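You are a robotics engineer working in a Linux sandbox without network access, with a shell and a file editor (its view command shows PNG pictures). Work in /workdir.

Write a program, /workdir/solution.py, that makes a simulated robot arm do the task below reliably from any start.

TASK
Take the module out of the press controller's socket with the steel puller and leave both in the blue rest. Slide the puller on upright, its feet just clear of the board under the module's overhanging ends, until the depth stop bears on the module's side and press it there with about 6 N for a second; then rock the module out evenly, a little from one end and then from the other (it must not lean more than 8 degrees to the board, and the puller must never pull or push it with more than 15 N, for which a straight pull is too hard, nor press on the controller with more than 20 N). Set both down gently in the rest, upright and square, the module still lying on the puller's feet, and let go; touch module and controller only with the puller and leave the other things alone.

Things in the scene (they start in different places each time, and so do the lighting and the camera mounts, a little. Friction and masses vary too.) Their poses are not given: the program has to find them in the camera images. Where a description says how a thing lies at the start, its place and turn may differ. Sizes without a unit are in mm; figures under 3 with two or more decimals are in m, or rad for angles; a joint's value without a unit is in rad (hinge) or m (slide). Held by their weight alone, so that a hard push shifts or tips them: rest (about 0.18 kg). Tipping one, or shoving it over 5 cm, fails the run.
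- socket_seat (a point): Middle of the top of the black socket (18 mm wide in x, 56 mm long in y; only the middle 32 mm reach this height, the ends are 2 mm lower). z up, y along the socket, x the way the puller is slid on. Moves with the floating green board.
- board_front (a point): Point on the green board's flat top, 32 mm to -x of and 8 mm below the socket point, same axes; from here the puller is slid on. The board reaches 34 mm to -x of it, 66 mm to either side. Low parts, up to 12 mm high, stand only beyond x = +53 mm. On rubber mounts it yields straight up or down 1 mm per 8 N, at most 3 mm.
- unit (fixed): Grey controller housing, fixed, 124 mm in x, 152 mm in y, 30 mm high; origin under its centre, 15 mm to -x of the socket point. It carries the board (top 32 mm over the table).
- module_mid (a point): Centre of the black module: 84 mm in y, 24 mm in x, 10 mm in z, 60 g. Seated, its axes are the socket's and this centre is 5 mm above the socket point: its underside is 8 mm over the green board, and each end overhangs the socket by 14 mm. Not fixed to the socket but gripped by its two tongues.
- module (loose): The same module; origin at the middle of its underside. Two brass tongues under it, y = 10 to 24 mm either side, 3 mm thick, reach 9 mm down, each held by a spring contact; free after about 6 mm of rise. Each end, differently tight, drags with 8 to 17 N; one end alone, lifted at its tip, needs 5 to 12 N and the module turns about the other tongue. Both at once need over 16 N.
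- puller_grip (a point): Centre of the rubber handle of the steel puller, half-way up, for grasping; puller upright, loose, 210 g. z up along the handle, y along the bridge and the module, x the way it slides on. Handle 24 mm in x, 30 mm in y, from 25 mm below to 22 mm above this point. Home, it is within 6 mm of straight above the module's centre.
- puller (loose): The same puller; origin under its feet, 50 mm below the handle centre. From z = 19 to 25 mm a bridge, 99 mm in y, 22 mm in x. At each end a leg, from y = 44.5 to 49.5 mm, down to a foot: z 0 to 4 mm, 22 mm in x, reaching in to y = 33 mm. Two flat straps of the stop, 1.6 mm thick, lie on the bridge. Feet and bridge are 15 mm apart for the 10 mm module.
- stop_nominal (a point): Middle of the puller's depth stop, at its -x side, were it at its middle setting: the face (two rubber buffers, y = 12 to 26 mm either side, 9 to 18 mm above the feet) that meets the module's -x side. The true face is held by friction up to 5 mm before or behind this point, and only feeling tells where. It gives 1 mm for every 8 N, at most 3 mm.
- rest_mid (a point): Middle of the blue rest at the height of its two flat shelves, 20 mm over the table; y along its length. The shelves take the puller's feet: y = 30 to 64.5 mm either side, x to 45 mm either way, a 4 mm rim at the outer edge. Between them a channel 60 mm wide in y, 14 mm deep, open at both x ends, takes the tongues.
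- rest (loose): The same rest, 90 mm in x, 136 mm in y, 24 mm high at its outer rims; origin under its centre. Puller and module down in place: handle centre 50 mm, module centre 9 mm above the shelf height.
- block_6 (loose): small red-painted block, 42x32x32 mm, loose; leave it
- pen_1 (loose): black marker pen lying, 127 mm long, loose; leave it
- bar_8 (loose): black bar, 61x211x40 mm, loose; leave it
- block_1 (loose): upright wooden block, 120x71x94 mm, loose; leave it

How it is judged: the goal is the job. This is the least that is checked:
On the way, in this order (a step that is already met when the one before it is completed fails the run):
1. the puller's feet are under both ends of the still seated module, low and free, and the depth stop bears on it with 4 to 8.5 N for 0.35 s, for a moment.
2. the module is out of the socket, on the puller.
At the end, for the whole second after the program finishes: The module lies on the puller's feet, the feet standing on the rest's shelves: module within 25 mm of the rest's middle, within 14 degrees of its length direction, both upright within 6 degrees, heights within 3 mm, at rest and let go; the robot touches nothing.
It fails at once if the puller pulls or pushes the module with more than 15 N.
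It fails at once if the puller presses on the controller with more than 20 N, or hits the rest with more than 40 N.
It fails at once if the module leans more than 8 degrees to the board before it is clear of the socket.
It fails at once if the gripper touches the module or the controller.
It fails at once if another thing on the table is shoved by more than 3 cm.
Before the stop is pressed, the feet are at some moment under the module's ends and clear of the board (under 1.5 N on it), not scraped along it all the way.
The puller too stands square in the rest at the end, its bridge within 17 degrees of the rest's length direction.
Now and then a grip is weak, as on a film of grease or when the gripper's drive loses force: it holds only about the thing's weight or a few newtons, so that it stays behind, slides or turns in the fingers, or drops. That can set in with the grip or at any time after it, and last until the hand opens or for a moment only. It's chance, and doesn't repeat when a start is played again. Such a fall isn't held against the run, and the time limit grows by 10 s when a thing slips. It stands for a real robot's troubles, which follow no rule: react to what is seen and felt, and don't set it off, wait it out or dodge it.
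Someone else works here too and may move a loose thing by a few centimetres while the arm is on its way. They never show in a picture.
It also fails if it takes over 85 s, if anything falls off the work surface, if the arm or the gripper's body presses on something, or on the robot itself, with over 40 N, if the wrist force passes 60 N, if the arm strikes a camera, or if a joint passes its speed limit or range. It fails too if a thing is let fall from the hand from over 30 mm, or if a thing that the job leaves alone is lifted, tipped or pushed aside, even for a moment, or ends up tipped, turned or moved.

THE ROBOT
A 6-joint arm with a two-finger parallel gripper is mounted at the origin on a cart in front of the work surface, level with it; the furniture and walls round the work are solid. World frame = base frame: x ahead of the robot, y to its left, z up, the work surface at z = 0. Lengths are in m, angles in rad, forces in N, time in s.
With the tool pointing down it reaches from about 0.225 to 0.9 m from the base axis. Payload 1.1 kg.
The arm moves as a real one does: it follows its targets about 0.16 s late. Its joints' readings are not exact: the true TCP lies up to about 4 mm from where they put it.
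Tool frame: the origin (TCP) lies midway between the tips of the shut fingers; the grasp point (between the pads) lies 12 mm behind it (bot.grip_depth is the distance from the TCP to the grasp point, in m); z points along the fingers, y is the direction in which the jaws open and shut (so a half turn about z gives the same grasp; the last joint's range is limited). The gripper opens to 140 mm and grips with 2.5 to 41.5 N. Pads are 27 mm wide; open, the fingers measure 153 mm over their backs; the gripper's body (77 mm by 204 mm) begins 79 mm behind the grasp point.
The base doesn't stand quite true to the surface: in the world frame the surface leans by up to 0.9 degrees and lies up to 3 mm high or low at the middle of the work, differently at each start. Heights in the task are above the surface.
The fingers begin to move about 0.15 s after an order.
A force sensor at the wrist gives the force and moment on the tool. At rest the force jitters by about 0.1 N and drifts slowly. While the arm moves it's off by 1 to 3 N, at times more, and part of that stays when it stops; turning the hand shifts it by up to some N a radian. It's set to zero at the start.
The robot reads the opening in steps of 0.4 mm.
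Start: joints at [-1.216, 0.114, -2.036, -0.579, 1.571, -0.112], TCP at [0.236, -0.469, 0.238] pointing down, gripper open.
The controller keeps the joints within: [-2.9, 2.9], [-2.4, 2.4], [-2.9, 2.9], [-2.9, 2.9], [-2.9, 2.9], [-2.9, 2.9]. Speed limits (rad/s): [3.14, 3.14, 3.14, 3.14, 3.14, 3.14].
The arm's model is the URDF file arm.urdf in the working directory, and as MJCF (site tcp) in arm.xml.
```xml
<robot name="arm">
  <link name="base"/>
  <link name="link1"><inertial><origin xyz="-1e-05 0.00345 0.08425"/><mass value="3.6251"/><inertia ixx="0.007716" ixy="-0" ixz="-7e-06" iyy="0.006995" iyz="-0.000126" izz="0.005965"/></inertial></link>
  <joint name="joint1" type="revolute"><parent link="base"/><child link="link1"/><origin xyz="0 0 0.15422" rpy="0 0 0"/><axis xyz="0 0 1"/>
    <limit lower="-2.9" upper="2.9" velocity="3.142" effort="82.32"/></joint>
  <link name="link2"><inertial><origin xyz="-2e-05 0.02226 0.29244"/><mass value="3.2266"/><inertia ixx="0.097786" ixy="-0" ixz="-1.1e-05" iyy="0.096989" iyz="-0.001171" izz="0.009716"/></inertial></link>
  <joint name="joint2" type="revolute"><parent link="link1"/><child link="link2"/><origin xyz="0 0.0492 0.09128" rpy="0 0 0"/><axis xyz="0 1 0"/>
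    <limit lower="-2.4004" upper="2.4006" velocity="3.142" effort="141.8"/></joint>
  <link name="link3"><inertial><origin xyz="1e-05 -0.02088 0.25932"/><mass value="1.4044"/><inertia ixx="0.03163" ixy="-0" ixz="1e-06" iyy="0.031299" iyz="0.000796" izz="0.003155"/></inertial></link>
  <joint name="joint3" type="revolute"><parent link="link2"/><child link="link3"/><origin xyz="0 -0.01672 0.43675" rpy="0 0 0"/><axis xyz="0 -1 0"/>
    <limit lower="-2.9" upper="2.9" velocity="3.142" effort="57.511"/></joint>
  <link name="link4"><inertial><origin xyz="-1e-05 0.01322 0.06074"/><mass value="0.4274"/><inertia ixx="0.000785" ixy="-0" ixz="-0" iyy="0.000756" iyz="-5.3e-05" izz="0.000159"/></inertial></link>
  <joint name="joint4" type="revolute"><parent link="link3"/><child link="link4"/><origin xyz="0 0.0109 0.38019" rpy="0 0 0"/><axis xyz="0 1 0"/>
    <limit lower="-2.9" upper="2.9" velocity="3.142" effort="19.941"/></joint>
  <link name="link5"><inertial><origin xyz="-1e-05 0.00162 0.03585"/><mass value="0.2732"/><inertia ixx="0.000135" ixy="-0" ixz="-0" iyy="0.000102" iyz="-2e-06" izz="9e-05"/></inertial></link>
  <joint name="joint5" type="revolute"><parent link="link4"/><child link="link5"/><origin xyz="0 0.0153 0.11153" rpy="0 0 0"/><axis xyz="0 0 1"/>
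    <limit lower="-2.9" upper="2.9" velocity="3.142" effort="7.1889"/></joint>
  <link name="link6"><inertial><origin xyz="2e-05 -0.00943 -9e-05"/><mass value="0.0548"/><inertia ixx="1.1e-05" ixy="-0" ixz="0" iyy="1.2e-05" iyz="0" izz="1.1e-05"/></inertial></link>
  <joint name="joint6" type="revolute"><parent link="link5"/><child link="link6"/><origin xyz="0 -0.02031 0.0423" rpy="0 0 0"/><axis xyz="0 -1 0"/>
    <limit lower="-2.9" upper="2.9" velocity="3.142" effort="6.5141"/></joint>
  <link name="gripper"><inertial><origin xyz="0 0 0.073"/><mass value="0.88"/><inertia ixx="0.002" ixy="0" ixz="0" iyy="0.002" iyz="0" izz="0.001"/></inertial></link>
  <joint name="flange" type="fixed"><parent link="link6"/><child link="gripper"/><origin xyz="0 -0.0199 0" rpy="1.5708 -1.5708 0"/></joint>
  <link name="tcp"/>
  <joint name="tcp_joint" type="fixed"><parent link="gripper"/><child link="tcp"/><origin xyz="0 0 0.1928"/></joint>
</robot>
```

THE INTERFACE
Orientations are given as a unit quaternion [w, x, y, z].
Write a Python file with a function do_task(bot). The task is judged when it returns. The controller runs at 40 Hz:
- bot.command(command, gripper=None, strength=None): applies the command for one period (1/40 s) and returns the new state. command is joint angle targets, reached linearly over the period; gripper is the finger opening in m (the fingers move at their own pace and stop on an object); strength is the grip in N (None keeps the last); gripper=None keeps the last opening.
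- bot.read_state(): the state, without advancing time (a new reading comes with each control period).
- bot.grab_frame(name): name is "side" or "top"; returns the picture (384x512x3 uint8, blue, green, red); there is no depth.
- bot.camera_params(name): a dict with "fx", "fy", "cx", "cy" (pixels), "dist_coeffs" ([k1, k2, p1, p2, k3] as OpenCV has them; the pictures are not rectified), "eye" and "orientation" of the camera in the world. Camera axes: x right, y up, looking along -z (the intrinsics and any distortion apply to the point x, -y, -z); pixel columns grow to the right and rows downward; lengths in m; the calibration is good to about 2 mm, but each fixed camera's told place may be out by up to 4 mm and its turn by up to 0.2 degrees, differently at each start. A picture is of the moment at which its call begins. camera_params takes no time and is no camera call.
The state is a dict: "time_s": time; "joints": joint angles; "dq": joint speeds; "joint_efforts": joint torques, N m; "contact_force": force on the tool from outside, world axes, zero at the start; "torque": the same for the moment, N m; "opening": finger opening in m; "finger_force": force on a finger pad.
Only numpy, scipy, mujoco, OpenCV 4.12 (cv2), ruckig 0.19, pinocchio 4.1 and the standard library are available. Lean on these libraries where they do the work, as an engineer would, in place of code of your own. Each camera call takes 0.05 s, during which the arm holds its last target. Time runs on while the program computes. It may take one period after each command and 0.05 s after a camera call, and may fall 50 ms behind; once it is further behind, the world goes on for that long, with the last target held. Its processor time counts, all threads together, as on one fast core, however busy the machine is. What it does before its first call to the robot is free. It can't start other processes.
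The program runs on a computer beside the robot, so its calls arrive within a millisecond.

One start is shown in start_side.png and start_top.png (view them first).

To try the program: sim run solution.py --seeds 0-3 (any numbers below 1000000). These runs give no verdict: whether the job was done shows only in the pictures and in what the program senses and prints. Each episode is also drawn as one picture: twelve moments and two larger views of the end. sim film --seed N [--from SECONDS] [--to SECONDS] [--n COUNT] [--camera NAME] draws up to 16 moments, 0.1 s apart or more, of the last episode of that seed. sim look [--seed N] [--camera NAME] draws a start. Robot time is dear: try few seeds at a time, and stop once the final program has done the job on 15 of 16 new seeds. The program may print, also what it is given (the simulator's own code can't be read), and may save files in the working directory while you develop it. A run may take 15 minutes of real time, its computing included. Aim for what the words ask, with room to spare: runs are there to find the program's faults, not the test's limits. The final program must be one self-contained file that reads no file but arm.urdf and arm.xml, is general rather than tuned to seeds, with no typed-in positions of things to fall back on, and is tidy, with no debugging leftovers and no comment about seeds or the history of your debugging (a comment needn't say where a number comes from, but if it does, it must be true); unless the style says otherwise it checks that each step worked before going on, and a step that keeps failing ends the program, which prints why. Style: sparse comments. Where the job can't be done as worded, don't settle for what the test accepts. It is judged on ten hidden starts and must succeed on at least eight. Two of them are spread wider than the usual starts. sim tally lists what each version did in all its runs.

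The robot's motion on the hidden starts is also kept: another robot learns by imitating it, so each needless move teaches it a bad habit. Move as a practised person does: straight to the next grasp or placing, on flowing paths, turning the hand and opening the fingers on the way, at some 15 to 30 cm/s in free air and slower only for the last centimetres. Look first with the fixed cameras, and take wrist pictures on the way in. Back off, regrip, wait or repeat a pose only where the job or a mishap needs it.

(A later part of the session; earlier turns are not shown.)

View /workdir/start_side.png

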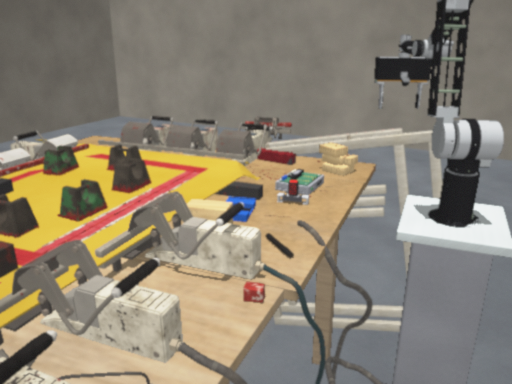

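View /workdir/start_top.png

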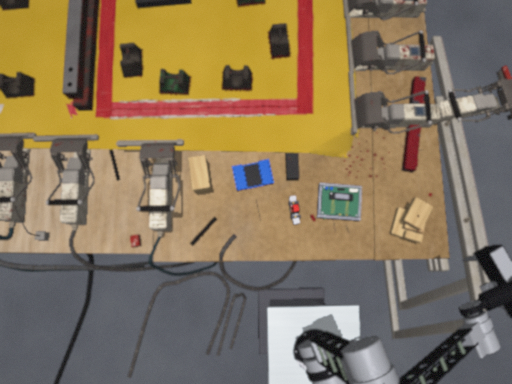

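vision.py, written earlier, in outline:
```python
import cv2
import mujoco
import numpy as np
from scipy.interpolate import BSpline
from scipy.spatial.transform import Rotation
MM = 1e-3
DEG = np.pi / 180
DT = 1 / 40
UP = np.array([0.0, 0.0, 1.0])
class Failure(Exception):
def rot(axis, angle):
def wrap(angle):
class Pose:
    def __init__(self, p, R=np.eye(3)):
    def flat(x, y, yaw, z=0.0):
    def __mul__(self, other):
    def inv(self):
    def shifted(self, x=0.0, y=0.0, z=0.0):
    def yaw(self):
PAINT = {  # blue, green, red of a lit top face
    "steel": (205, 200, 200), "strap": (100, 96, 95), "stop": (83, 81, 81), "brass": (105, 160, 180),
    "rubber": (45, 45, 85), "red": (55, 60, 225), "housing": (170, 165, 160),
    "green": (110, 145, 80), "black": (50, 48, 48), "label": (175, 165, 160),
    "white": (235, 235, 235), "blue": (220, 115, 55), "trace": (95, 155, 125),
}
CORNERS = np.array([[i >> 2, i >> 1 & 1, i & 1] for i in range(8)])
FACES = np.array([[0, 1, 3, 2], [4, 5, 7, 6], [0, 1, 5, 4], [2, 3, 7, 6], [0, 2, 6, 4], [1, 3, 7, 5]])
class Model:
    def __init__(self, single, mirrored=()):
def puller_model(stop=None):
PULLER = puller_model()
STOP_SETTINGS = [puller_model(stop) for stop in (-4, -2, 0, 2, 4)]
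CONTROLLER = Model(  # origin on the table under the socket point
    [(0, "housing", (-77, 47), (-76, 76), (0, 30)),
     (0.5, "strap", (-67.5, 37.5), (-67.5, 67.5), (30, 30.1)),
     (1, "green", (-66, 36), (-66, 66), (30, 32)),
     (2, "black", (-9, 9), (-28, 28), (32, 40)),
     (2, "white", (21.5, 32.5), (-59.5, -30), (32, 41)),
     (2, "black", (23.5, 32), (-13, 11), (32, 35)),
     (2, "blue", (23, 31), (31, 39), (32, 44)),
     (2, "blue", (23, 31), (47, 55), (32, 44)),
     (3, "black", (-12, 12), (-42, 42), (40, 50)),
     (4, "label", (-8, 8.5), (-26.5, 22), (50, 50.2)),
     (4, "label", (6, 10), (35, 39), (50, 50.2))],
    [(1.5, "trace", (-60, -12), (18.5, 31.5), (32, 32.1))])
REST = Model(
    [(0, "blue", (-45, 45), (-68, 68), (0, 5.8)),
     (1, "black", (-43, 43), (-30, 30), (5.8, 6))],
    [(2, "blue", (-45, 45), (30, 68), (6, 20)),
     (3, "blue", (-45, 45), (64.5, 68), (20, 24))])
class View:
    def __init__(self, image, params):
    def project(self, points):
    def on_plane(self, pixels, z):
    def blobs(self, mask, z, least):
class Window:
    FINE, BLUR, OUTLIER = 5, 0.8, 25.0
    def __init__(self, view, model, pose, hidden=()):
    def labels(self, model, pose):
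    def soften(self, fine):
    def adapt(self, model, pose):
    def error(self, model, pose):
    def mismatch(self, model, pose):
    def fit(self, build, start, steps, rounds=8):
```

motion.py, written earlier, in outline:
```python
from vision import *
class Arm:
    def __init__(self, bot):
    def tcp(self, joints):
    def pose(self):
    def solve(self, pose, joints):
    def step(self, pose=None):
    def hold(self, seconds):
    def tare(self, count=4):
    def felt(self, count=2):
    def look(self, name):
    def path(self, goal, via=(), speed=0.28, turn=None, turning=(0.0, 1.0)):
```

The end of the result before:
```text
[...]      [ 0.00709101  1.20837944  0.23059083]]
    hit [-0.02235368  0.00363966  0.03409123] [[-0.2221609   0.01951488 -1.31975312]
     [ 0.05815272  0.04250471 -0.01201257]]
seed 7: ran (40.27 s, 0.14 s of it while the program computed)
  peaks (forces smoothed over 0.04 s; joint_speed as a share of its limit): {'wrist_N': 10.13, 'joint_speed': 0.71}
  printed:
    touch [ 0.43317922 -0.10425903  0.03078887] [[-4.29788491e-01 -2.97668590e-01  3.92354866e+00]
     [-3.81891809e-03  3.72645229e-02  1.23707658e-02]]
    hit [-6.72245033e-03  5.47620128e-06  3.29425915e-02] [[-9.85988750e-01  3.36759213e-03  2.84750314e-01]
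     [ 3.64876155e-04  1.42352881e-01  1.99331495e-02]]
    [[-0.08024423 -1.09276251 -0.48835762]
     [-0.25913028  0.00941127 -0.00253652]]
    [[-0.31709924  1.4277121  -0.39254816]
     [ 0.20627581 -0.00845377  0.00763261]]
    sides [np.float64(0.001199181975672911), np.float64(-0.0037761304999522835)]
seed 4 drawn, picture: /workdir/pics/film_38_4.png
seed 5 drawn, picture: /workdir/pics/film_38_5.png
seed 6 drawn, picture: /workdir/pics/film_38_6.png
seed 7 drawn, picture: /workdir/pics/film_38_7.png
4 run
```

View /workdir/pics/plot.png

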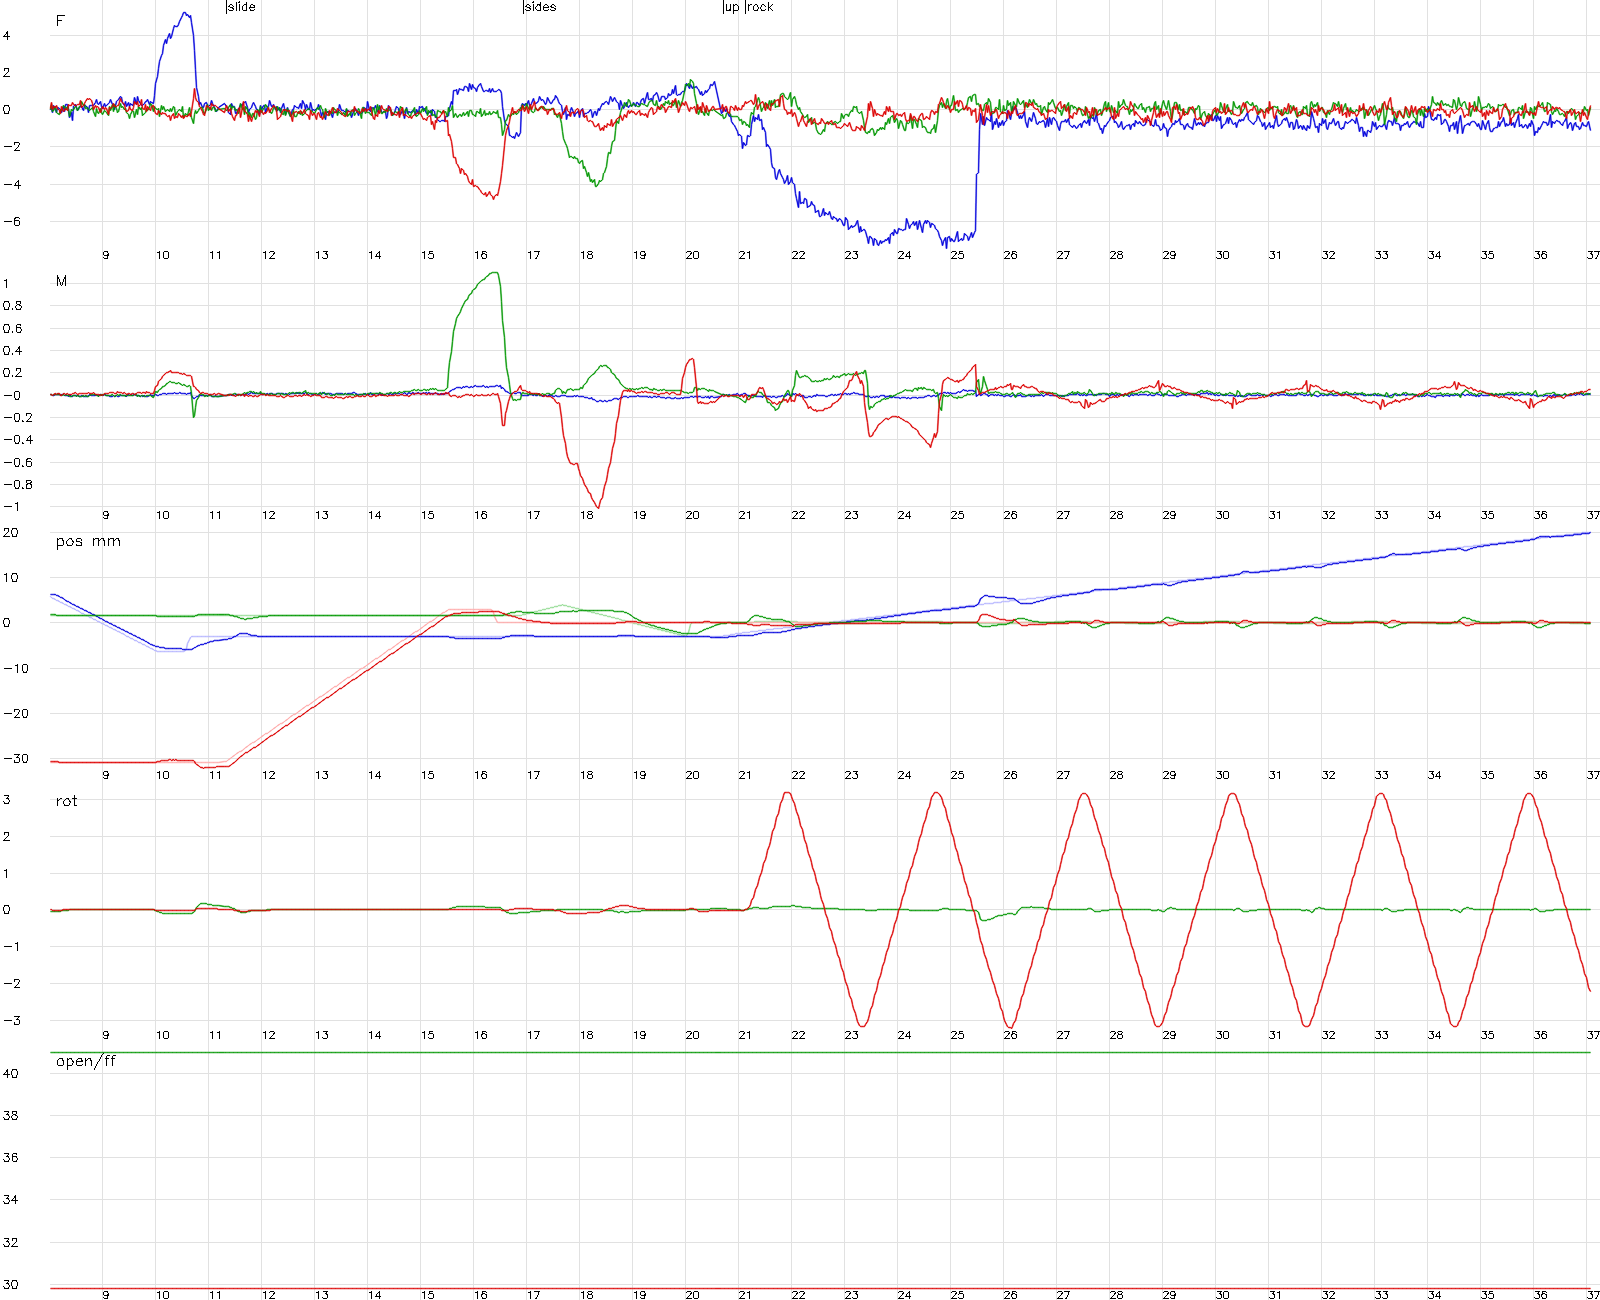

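```bash
cd /workdir; cat > t5.py <<'E'
from vision import *
import pickle
rows=[]
G=Model([(0,'white',(-38.5,38.5),(-102,102),(129,200))])
for i in(4,5,6,7):
    d=pickle.load(open(f'data/e{i}.pkl','rb'));row=[]
    for k,n,z,h in(('pre','top',.12,50),('hover','top',.17,50),('pre','side',.04,45),('hover','side',.1,55),('end','side',.02,25)):
        im,pa,p,R=d[k,n];v=View(im,pa);c=v.project(p+z*UP).astype(int);f=380/(2*h)
        a=cv2.resize(im[c[1]-h:c[1]+h,c[0]-h:c[0]+h],(380,380),interpolation=cv2.INTER_CUBIC)
        for q in v.project(G.corners[0]@R.T+p):cv2.circle(a,tuple(np.int32((q-c+h+.5)*f).tolist()),2,(255,0,255),-1)
        row.append(a)
    rows.append(np.hstack(row))
cv2.imwrite('pics/f.png',np.vstack(rows))
E
python3 t5.py; python3 plot.py e7 9 31
```

View /workdir/pics/f.png

View /workdir/pics/plot.png

```text
Traceback (most recent call last):
  File "/workdir/t5.py", line 8, in <module>
    im,pa,p,R=d[k,n];v=View(im,pa);c=v.project(p+z*UP).astype(int);f=380/(2*h)
              ~^^^^^
KeyError: ('end', 'side')
```

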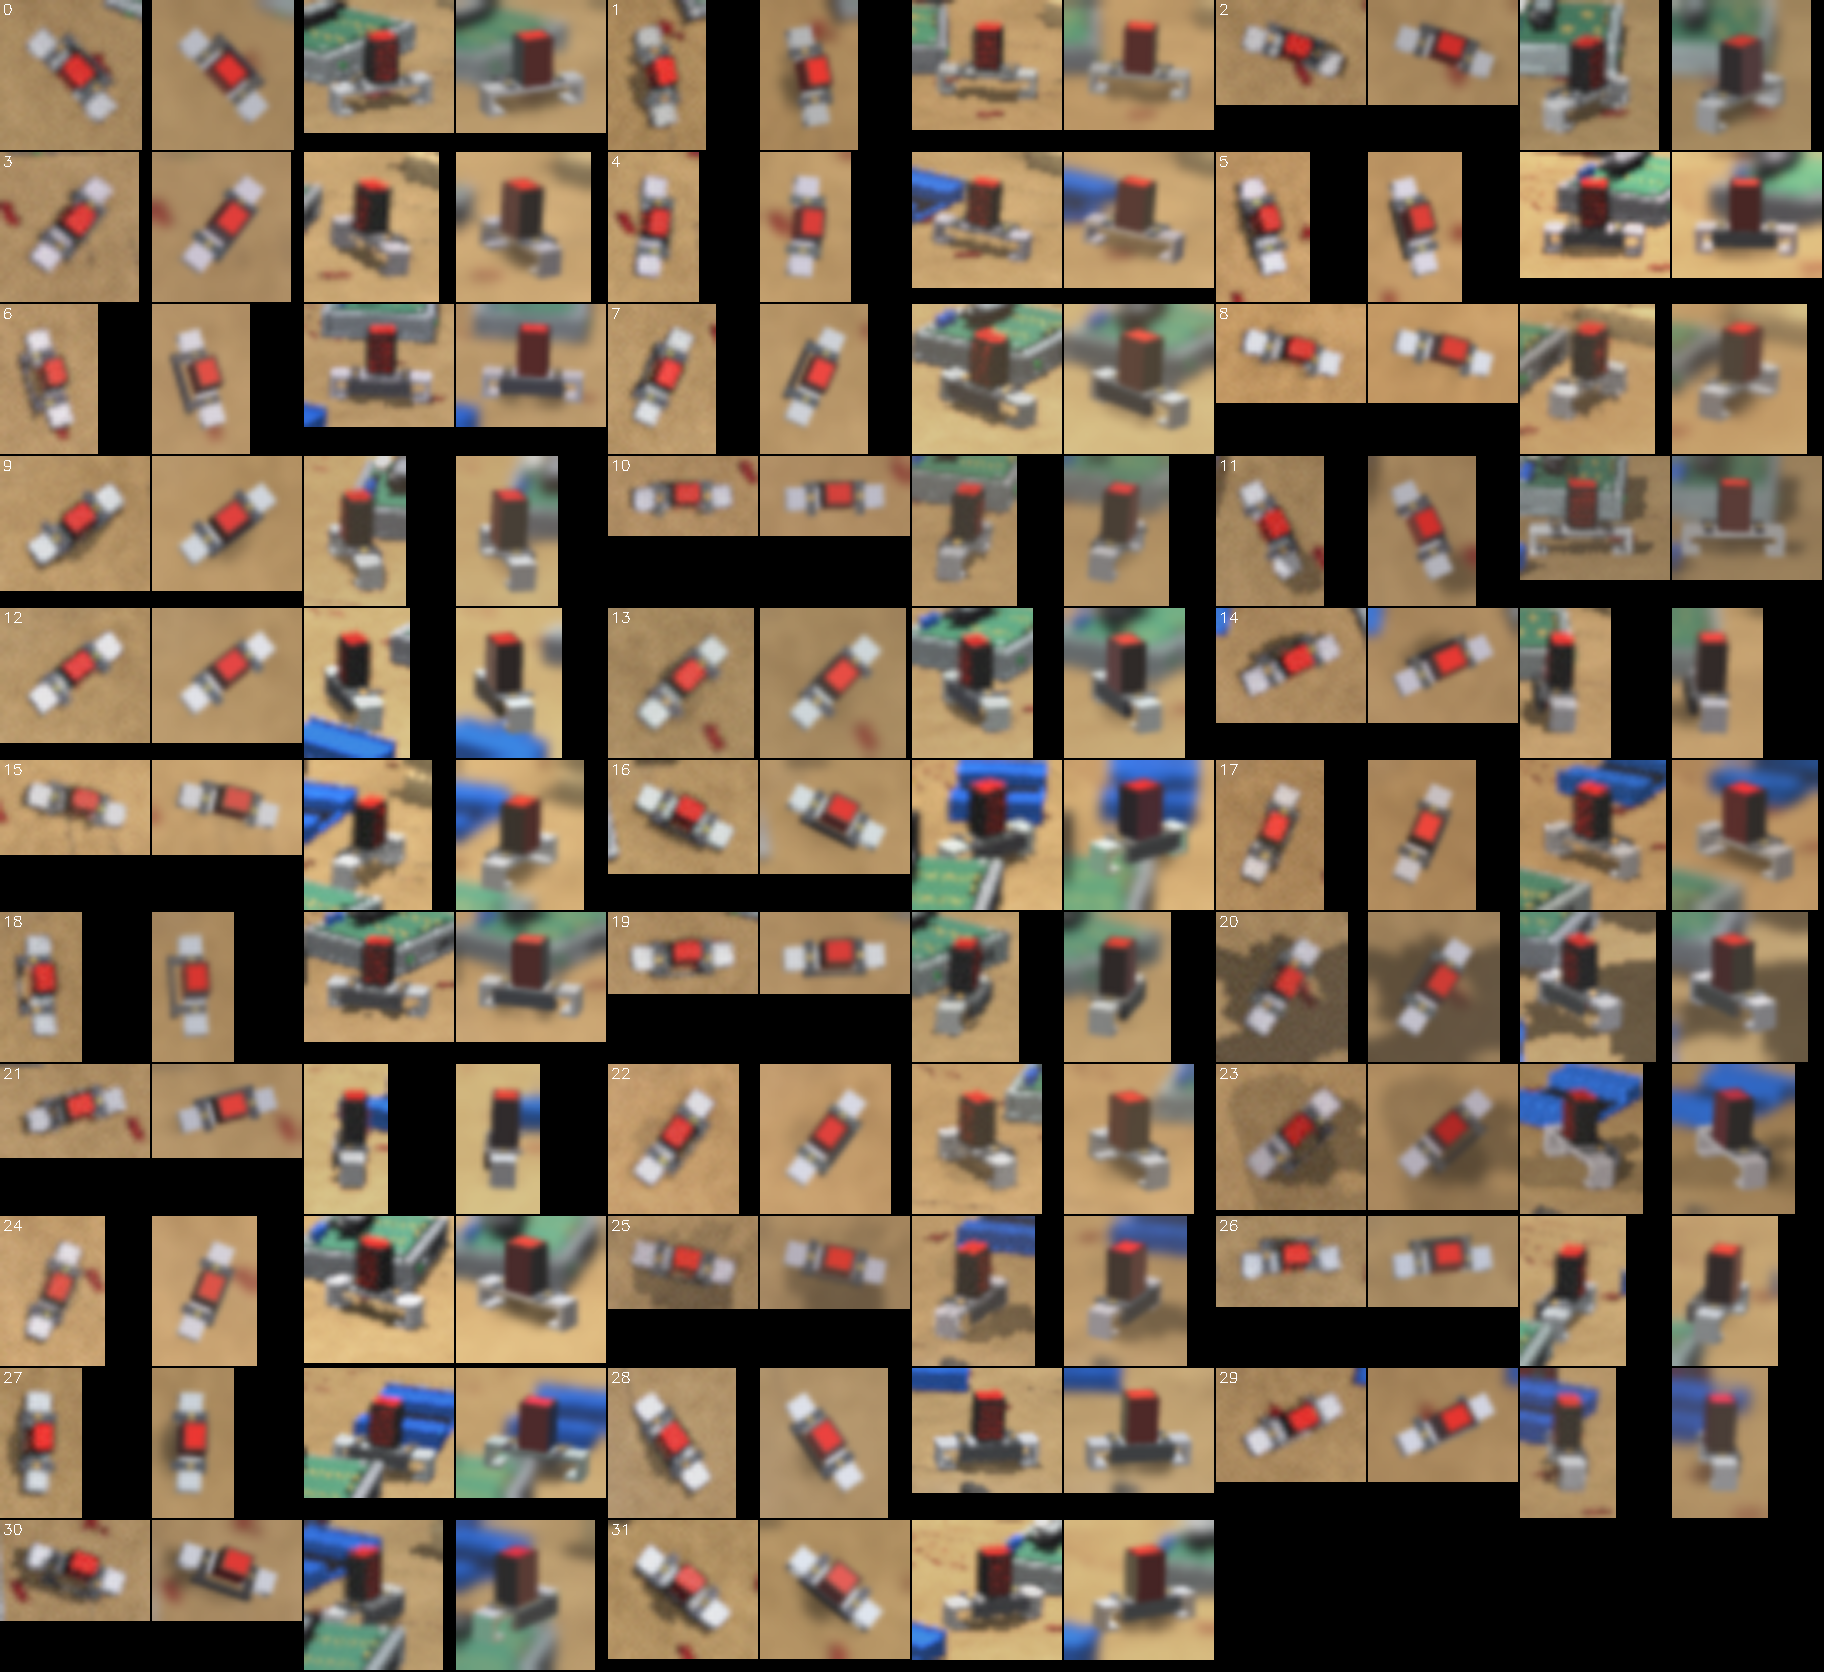

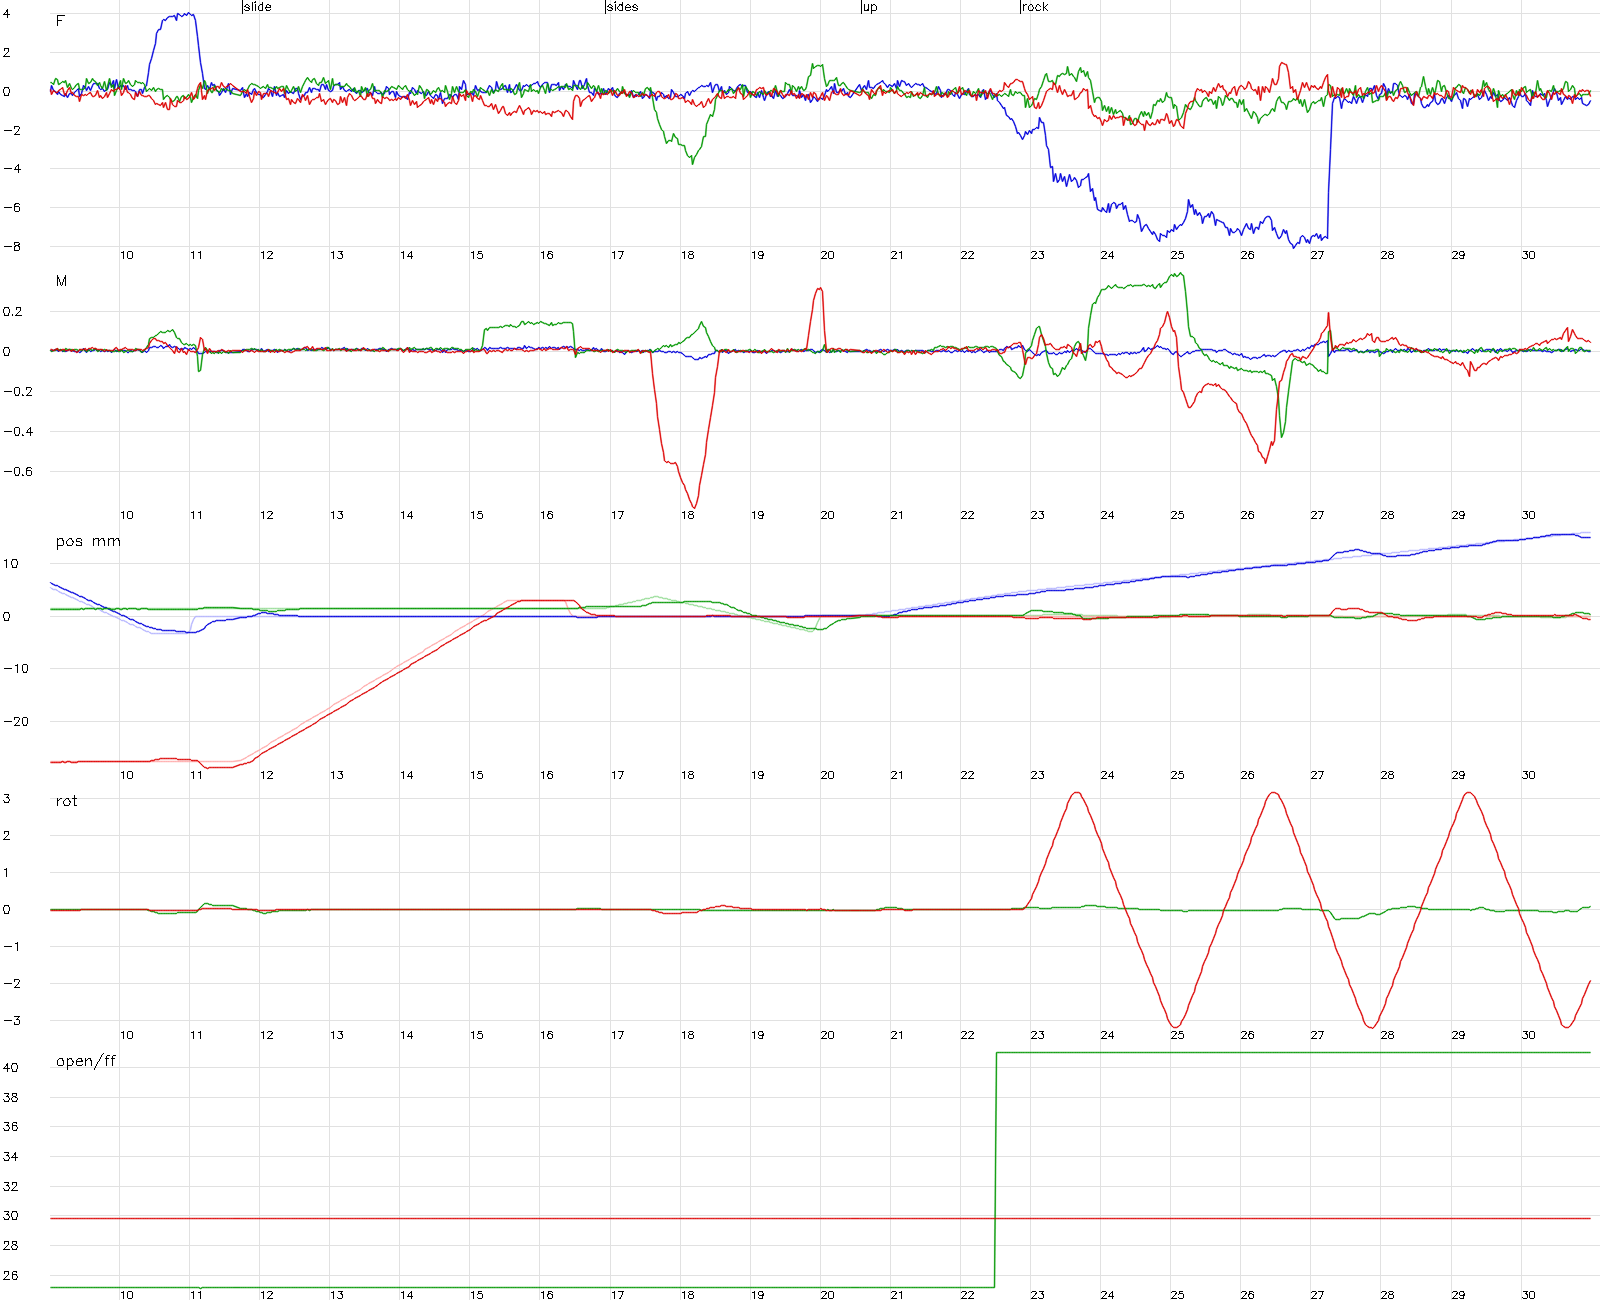

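```bash
cd /workdir; sed -i "s/im,pa,p,R=d\[k,n\]/im,pa,p,R=d.get((k,n),d['low',n])/" t5.py; python3 t5.py; python3 plot.py e7 4 12
```

View /workdir/pics/f.png

View /workdir/pics/plot.png

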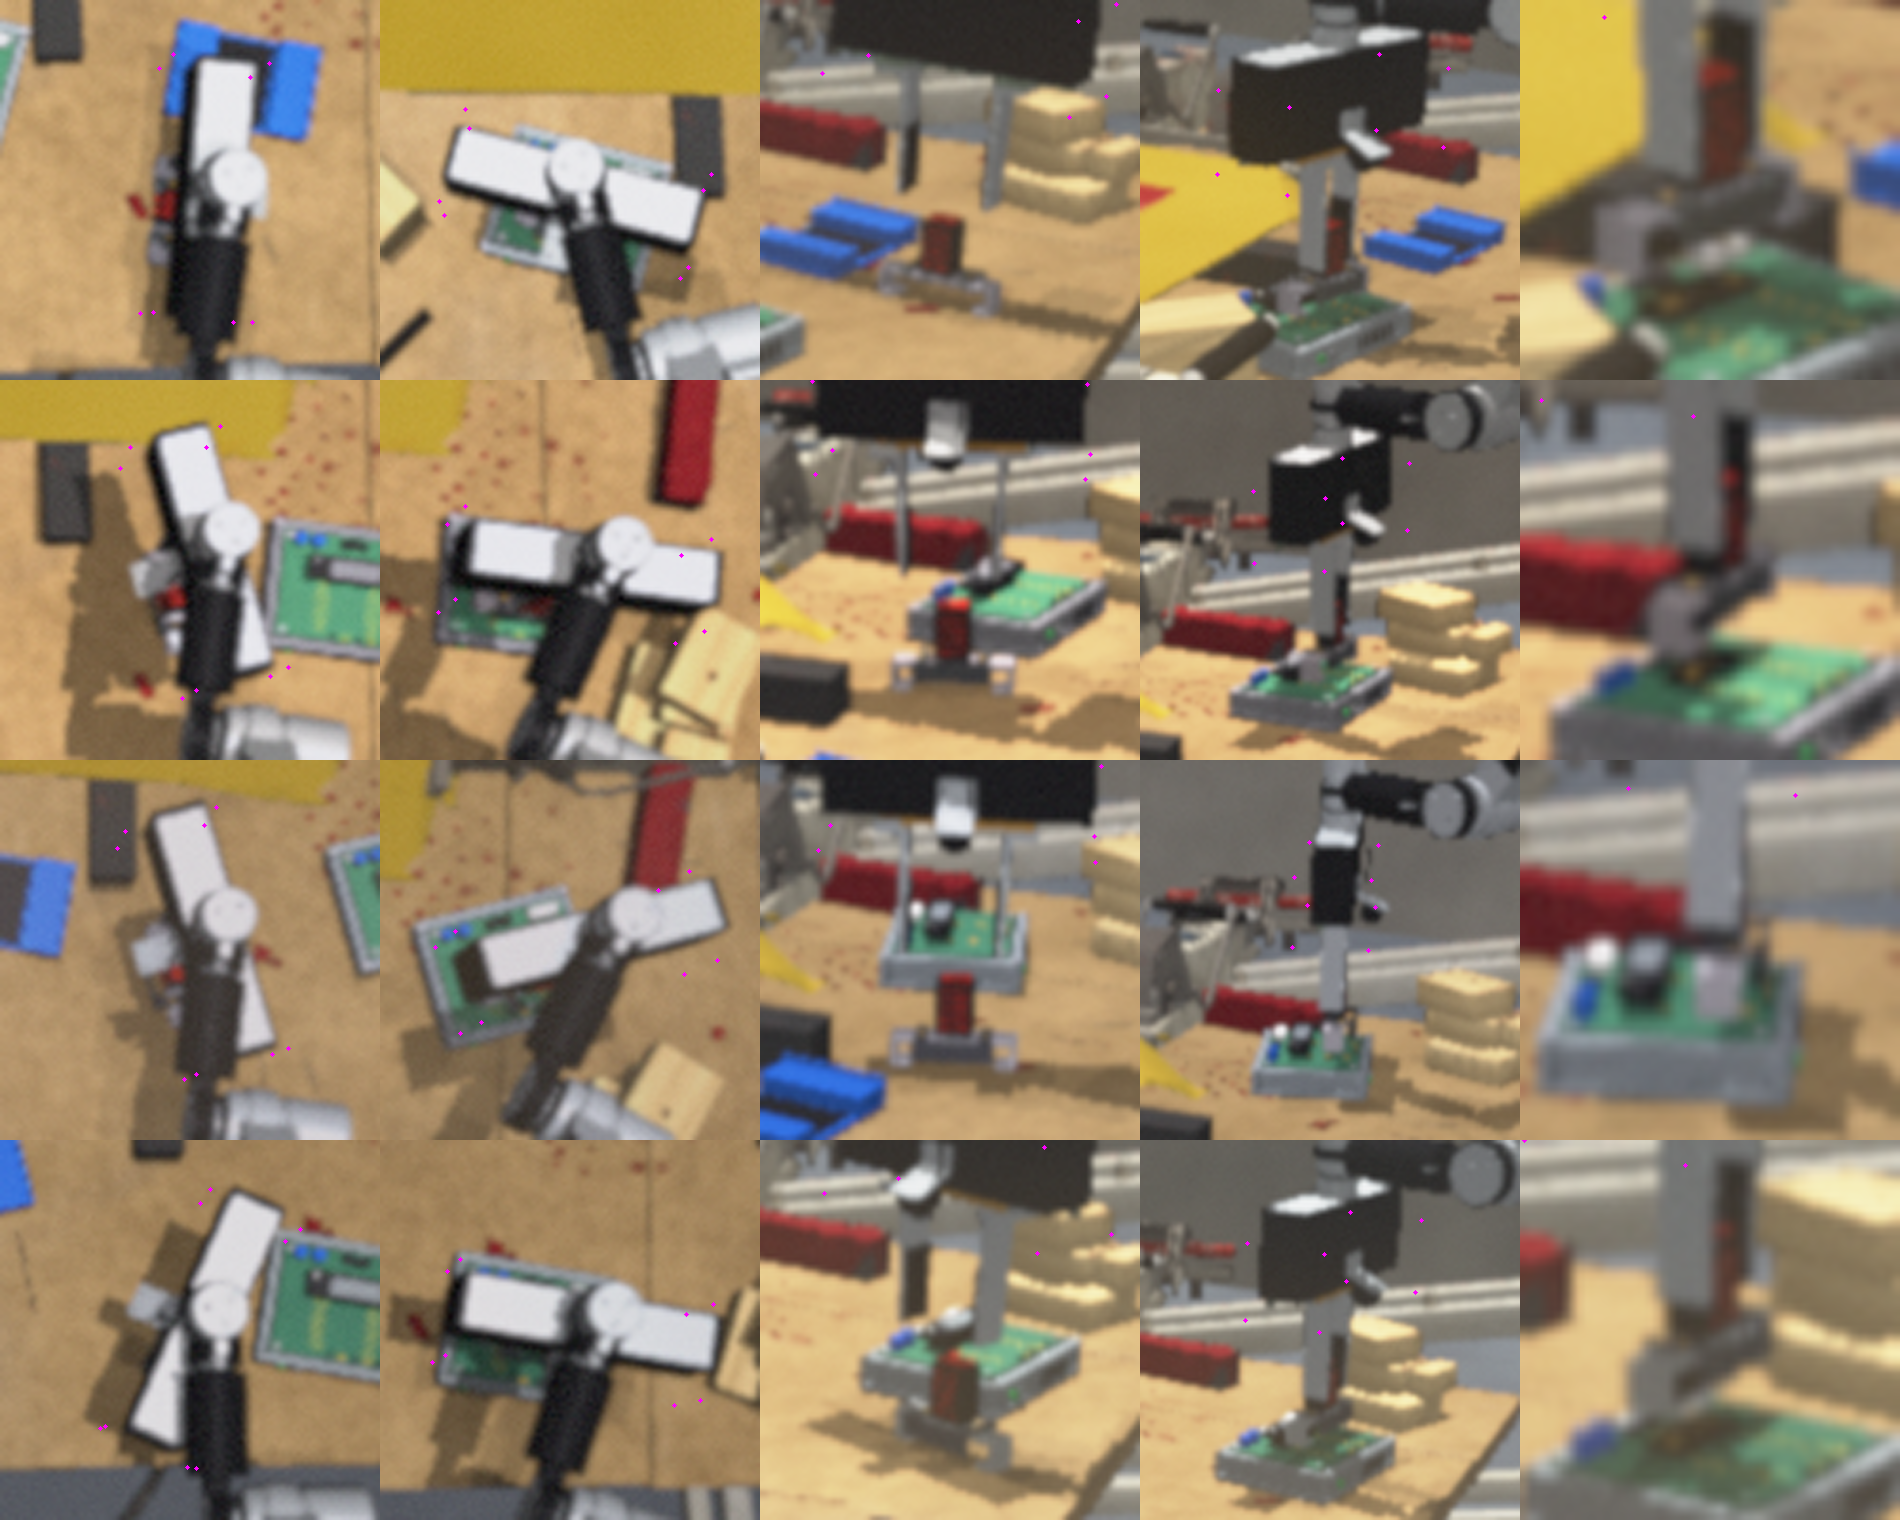

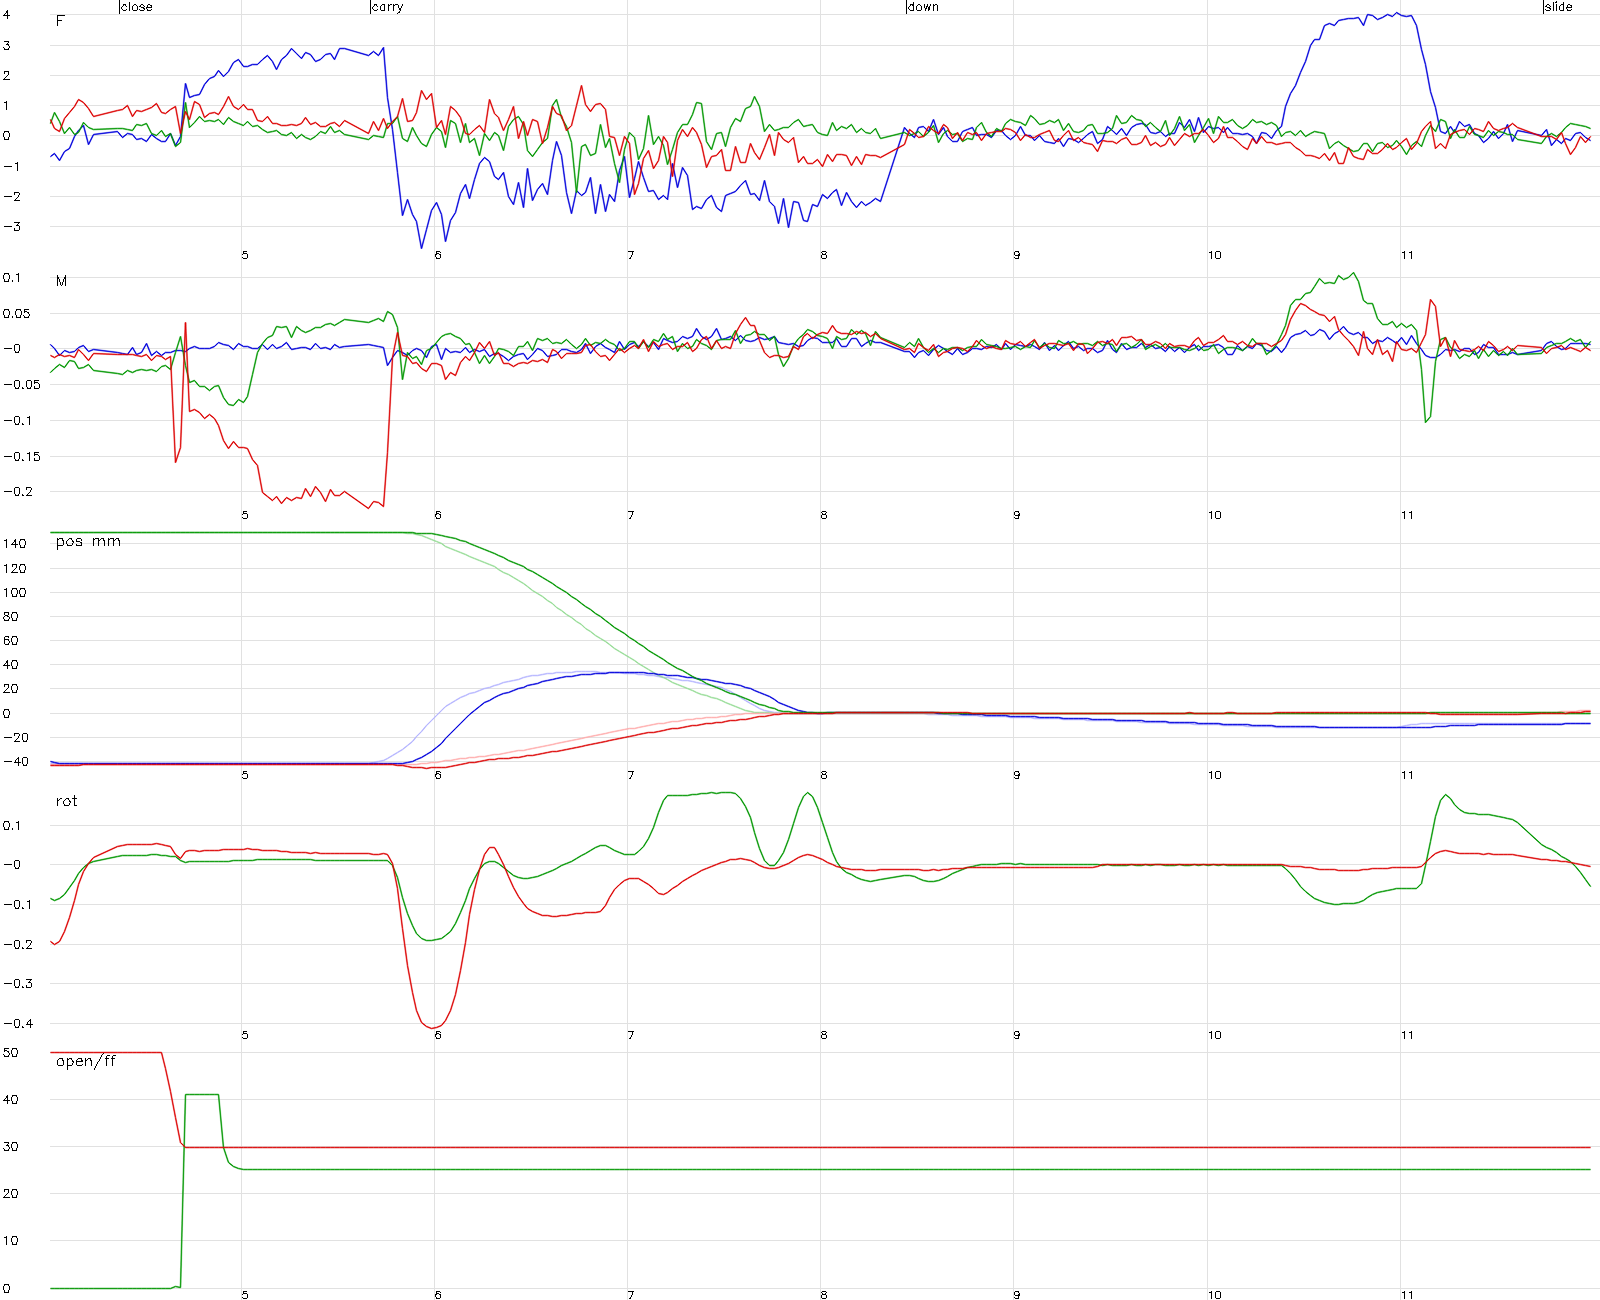

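```bash
cd /workdir; cat > t6.py <<'E'
from motion import *
import pickle
np.set_printoptions(precision=1,suppress=True,linewidth=200)
class B:
    grip_depth=.0115
    def read_state(s):return dict(joints=np.array([0, 0.5, -2.1, -1.1, 1.571, 0]))
a=Arm(B())
def hid(p):
    a.tcp(a.solve(p,a.joints));X=a.data.xpos;c=(CORNERS-.5)
    return [np.vstack([X[6]+c*.06,X[4]+c*.06])]
def hm(P):return Model([(0,'black',(-P['bx'],P['bx']),(-P['by'],P['by']),(P['z0'],P['z'])),(1,'white',(-P['wx'],P['wx']),(-P['wy'],P['wy']),(P['z'],P['z']+.1))])
P=dict(bx=22,by=102,z0=129,z=205,wx=20,wy=98)
S=[];D={}
for i in(4,5,6,7):
    d=D[i]=pickle.load(open(f'data/e{i}.pkl','rb'))
    for k in('closed','hover','low'):
      for n in('top','side'):
        im,pa,p,R=d[k,n];v=View(im,pa);p=Pose(p,R);S.append([i,k,n,Window(v,hm(P),p,hid(p)),p,np.eye(3)[:,:2] if n=='top' else v.R[:,:2],np.zeros(2)])
def cost(P):
    m=hm(P);c=0
    for s in S:
        p=Pose(s[5]@s[6])*s[4];s[3].adapt(m,p);c+=np.log1p((s[3].error(m,p)**2).sum(1)).sum()
    return c
for it in range(9):
    m=hm(P)
    for s in S:s[6]=s[3].fit(lambda x:(m,Pose(s[5]@x)*s[4]),s[6],(1.5*MM,1.5*MM))[0]
    c=cost(P)
    for k in P:
        for sg in(1,-1):
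            Q=dict(P);Q[k]+=sg*(1.5 if it<5 else .5);cq=cost(Q)
            if cq<c:P,c=Q,cq;break
print(P)
for s in S:
    if s[2]=='top':
        d=D[s[0]];top=View(*d['start','top'][:2]);u=find_controller(top);z=d['low','top'][2][2]-.034
        u2=fit_flat(top,CONTROLLER,[*u.p[:2],u.yaw],z)
        print(s[:3],s[6]*1e3,'pred',(u.R.T@(u2.p-u.p-[*s[6],0]))*1e3,'truth',d.get('truth',np.nan)*1e3)
ims=[show(s[3],m,Pose(s[5]@s[6])*s[4]) for s in S if s[1]!='low']
cv2.imwrite('pics/f.png',np.vstack([np.hstack(ims[j:j+4]) for j in range(0,16,4)]))
L=[l for l in D[5]['log'] if l['tag']=='carry'][:16];print(np.array([[l['tp'][2],l['p'][2]] for l in L]).T*1e3)
L=[l for l in D[5]['log'] if l['tag']=='close'][:16];print(np.array([[l['opening']*1e3,l['finger_force']] for l in L]).T)
E
python3 t6.py
```

View /workdir/pics/f.png

```text
{'bx': 22, 'by': 102.0, 'z0': 138.5, 'z': 201.0, 'wx': 21.0, 'wy': 99.0}
[4, 'closed', 'top'] [-0.1 -4. ] pred [-0.8  3.9 -1.5] truth -1.0834728723261022
[4, 'hover', 'top'] [2.4 1. ] pred [-1.7 -1.6 -1.5] truth -1.0834728723261022
[4, 'low', 'top'] [2.4 1.1] pred [-1.7 -1.7 -1.5] truth -1.0834728723261022
[5, 'closed', 'top'] [ 6.5 -4.1] pred [-6.7  2.7 -1.8] truth -1.4849772576695717
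[5, 'hover', 'top'] [ 5.2 -8.4] pred [-6.1  7.1 -1.8] truth -1.4849772576695717
[5, 'low', 'top'] [ 5.2 -8.4] pred [-6.1  7.2 -1.8] truth -1.4849772576695717
[6, 'closed', 'top'] [ 8.7 -5.4] pred [-6.8  7.2 -1.2] truth nan
[6, 'hover', 'top'] [ 10.6 -12.7] pred [-6.7 14.7 -1.2] truth nan
[6, 'low', 'top'] [ 10.6 -12.6] pred [-6.7 14.6 -1.2] truth nan
[7, 'closed', 'top'] [ 6.5 -2.4] pred [-6.6  0.8 -1.6] truth -1.2884742621396863
[7, 'hover', 'top'] [ 6.9 -6.8] pred [-7.9  5.1 -1.6] truth -1.2884742621396863
[7, 'low', 'top'] [ 7.  -6.8] pred [-8.   5.1 -1.6] truth -1.2884742621396863
[[ 0.5  1.   1.7  3.   4.7  6.8  9.2 12.  15.2 18.7 22.5 26.7 31.2 35.9 40.3 44.3]
 [ 0.2  0.2  0.2  0.2  0.2  0.3  0.3  0.4  0.8  1.7  3.   4.9  7.2 10.  13.2 16.8]]
[[65.  65.  65.  65.  65.  65.  63.5 60.4 56.1 51.5 46.5 41.5 36.2 30.9 29.8 29.8]
 [ 0.   0.   0.   0.   0.   0.   0.   0.   0.   0.   0.   0.   0.   0.  41.  41. ]]
```

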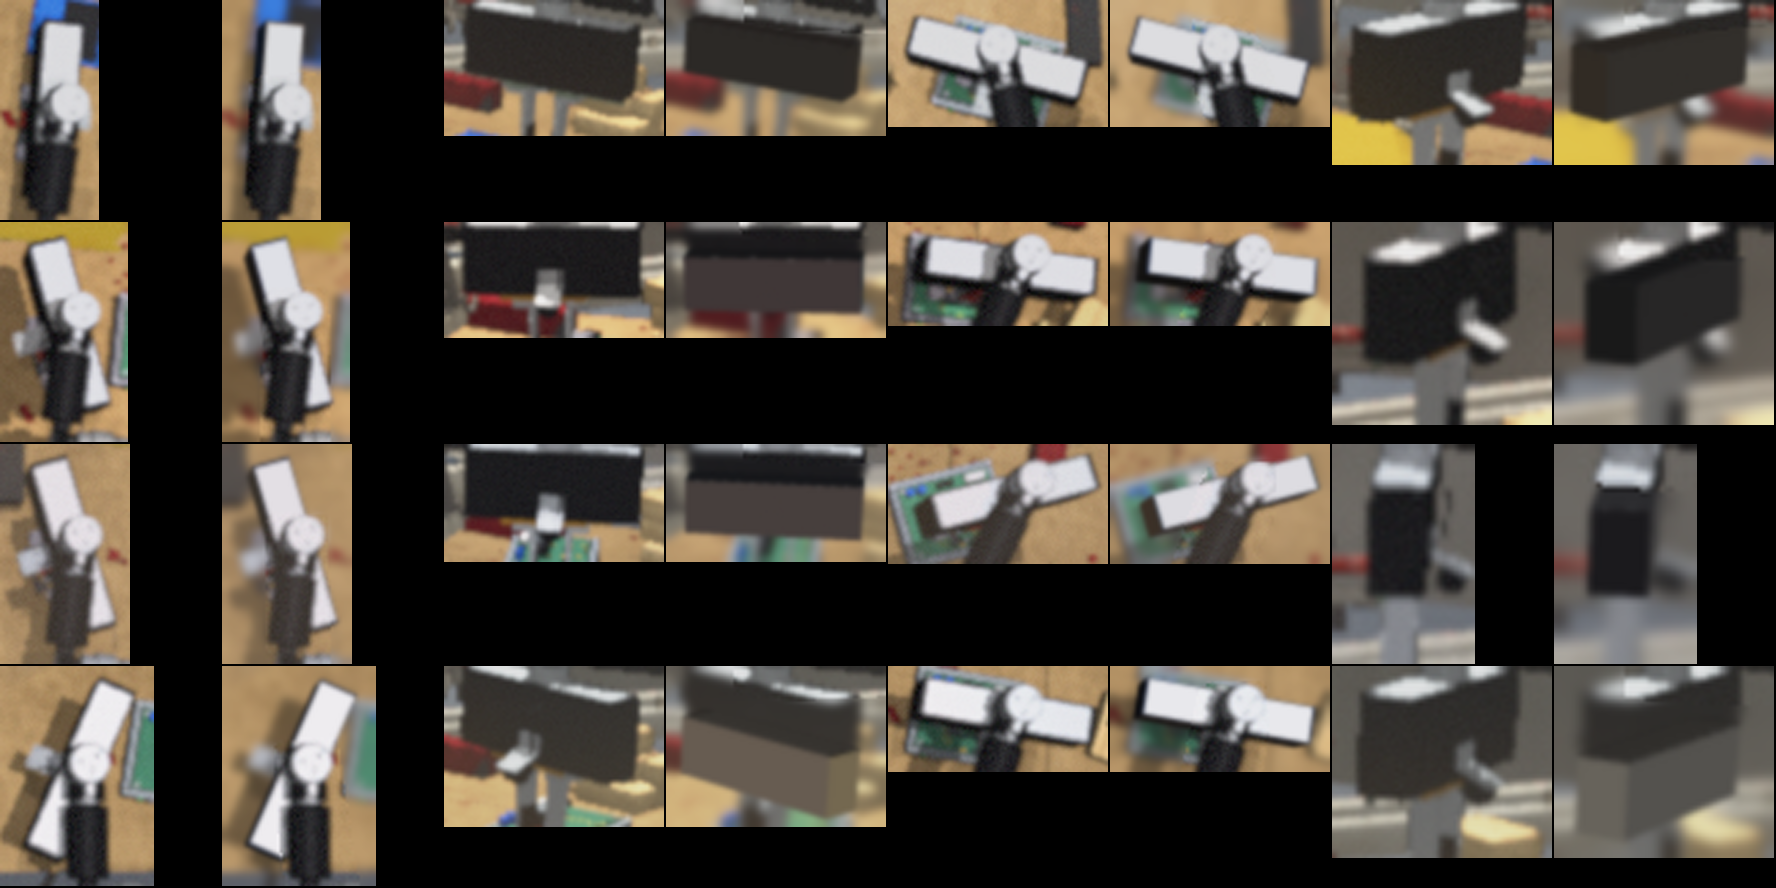

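```bash
cd /workdir; sed -i 's/z0=129,z=205,wx=20,wy=98/z0=138,z=229,wx=20,wy=97/' t6.py; python3 t6.py | head -13
```

```text
{'bx': 19.5, 'by': 102.0, 'z0': 144.5, 'z': 224.5, 'wx': 20.5, 'wy': 97.5}
[4, 'closed', 'top'] [-2.   0.8] pred [ 2.3 -0.2 -1.5] truth -1.0834728723261022
[4, 'hover', 'top'] [-2.   1.7] pred [ 2.6 -1.  -1.5] truth -1.0834728723261022
[4, 'low', 'top'] [-1.9  1.8] pred [ 2.5 -1.2 -1.5] truth -1.0834728723261022
[5, 'closed', 'top'] [ 2.1 -0.2] pred [-1.8 -0.5 -1.8] truth -1.4849772576695717
[5, 'hover', 'top'] [ 0.8 -1.6] pred [-0.6  1.1 -1.8] truth -1.4849772576695717
[5, 'low', 'top'] [ 0.7 -1.5] pred [-0.6  1.  -1.8] truth -1.4849772576695717
[6, 'closed', 'top'] [ 5.1 -1.8] pred [-4.3  2.7 -1.2] truth nan
[6, 'hover', 'top'] [ 5.8 -5.2] pred [-4.1  6.2 -1.2] truth nan
[6, 'low', 'top'] [ 5.7 -5.2] pred [-4.   6.2 -1.2] truth nan
[7, 'closed', 'top'] [5.1 0.6] pred [-4.6 -1.9 -1.6] truth -1.2884742621396863
[7, 'hover', 'top'] [ 4.2 -1.5] pred [-4.2  0.4 -1.6] truth -1.2884742621396863
[7, 'low', 'top'] [ 4.3 -1.5] pred [-4.3  0.3 -1.6] truth -1.2884742621396863
```

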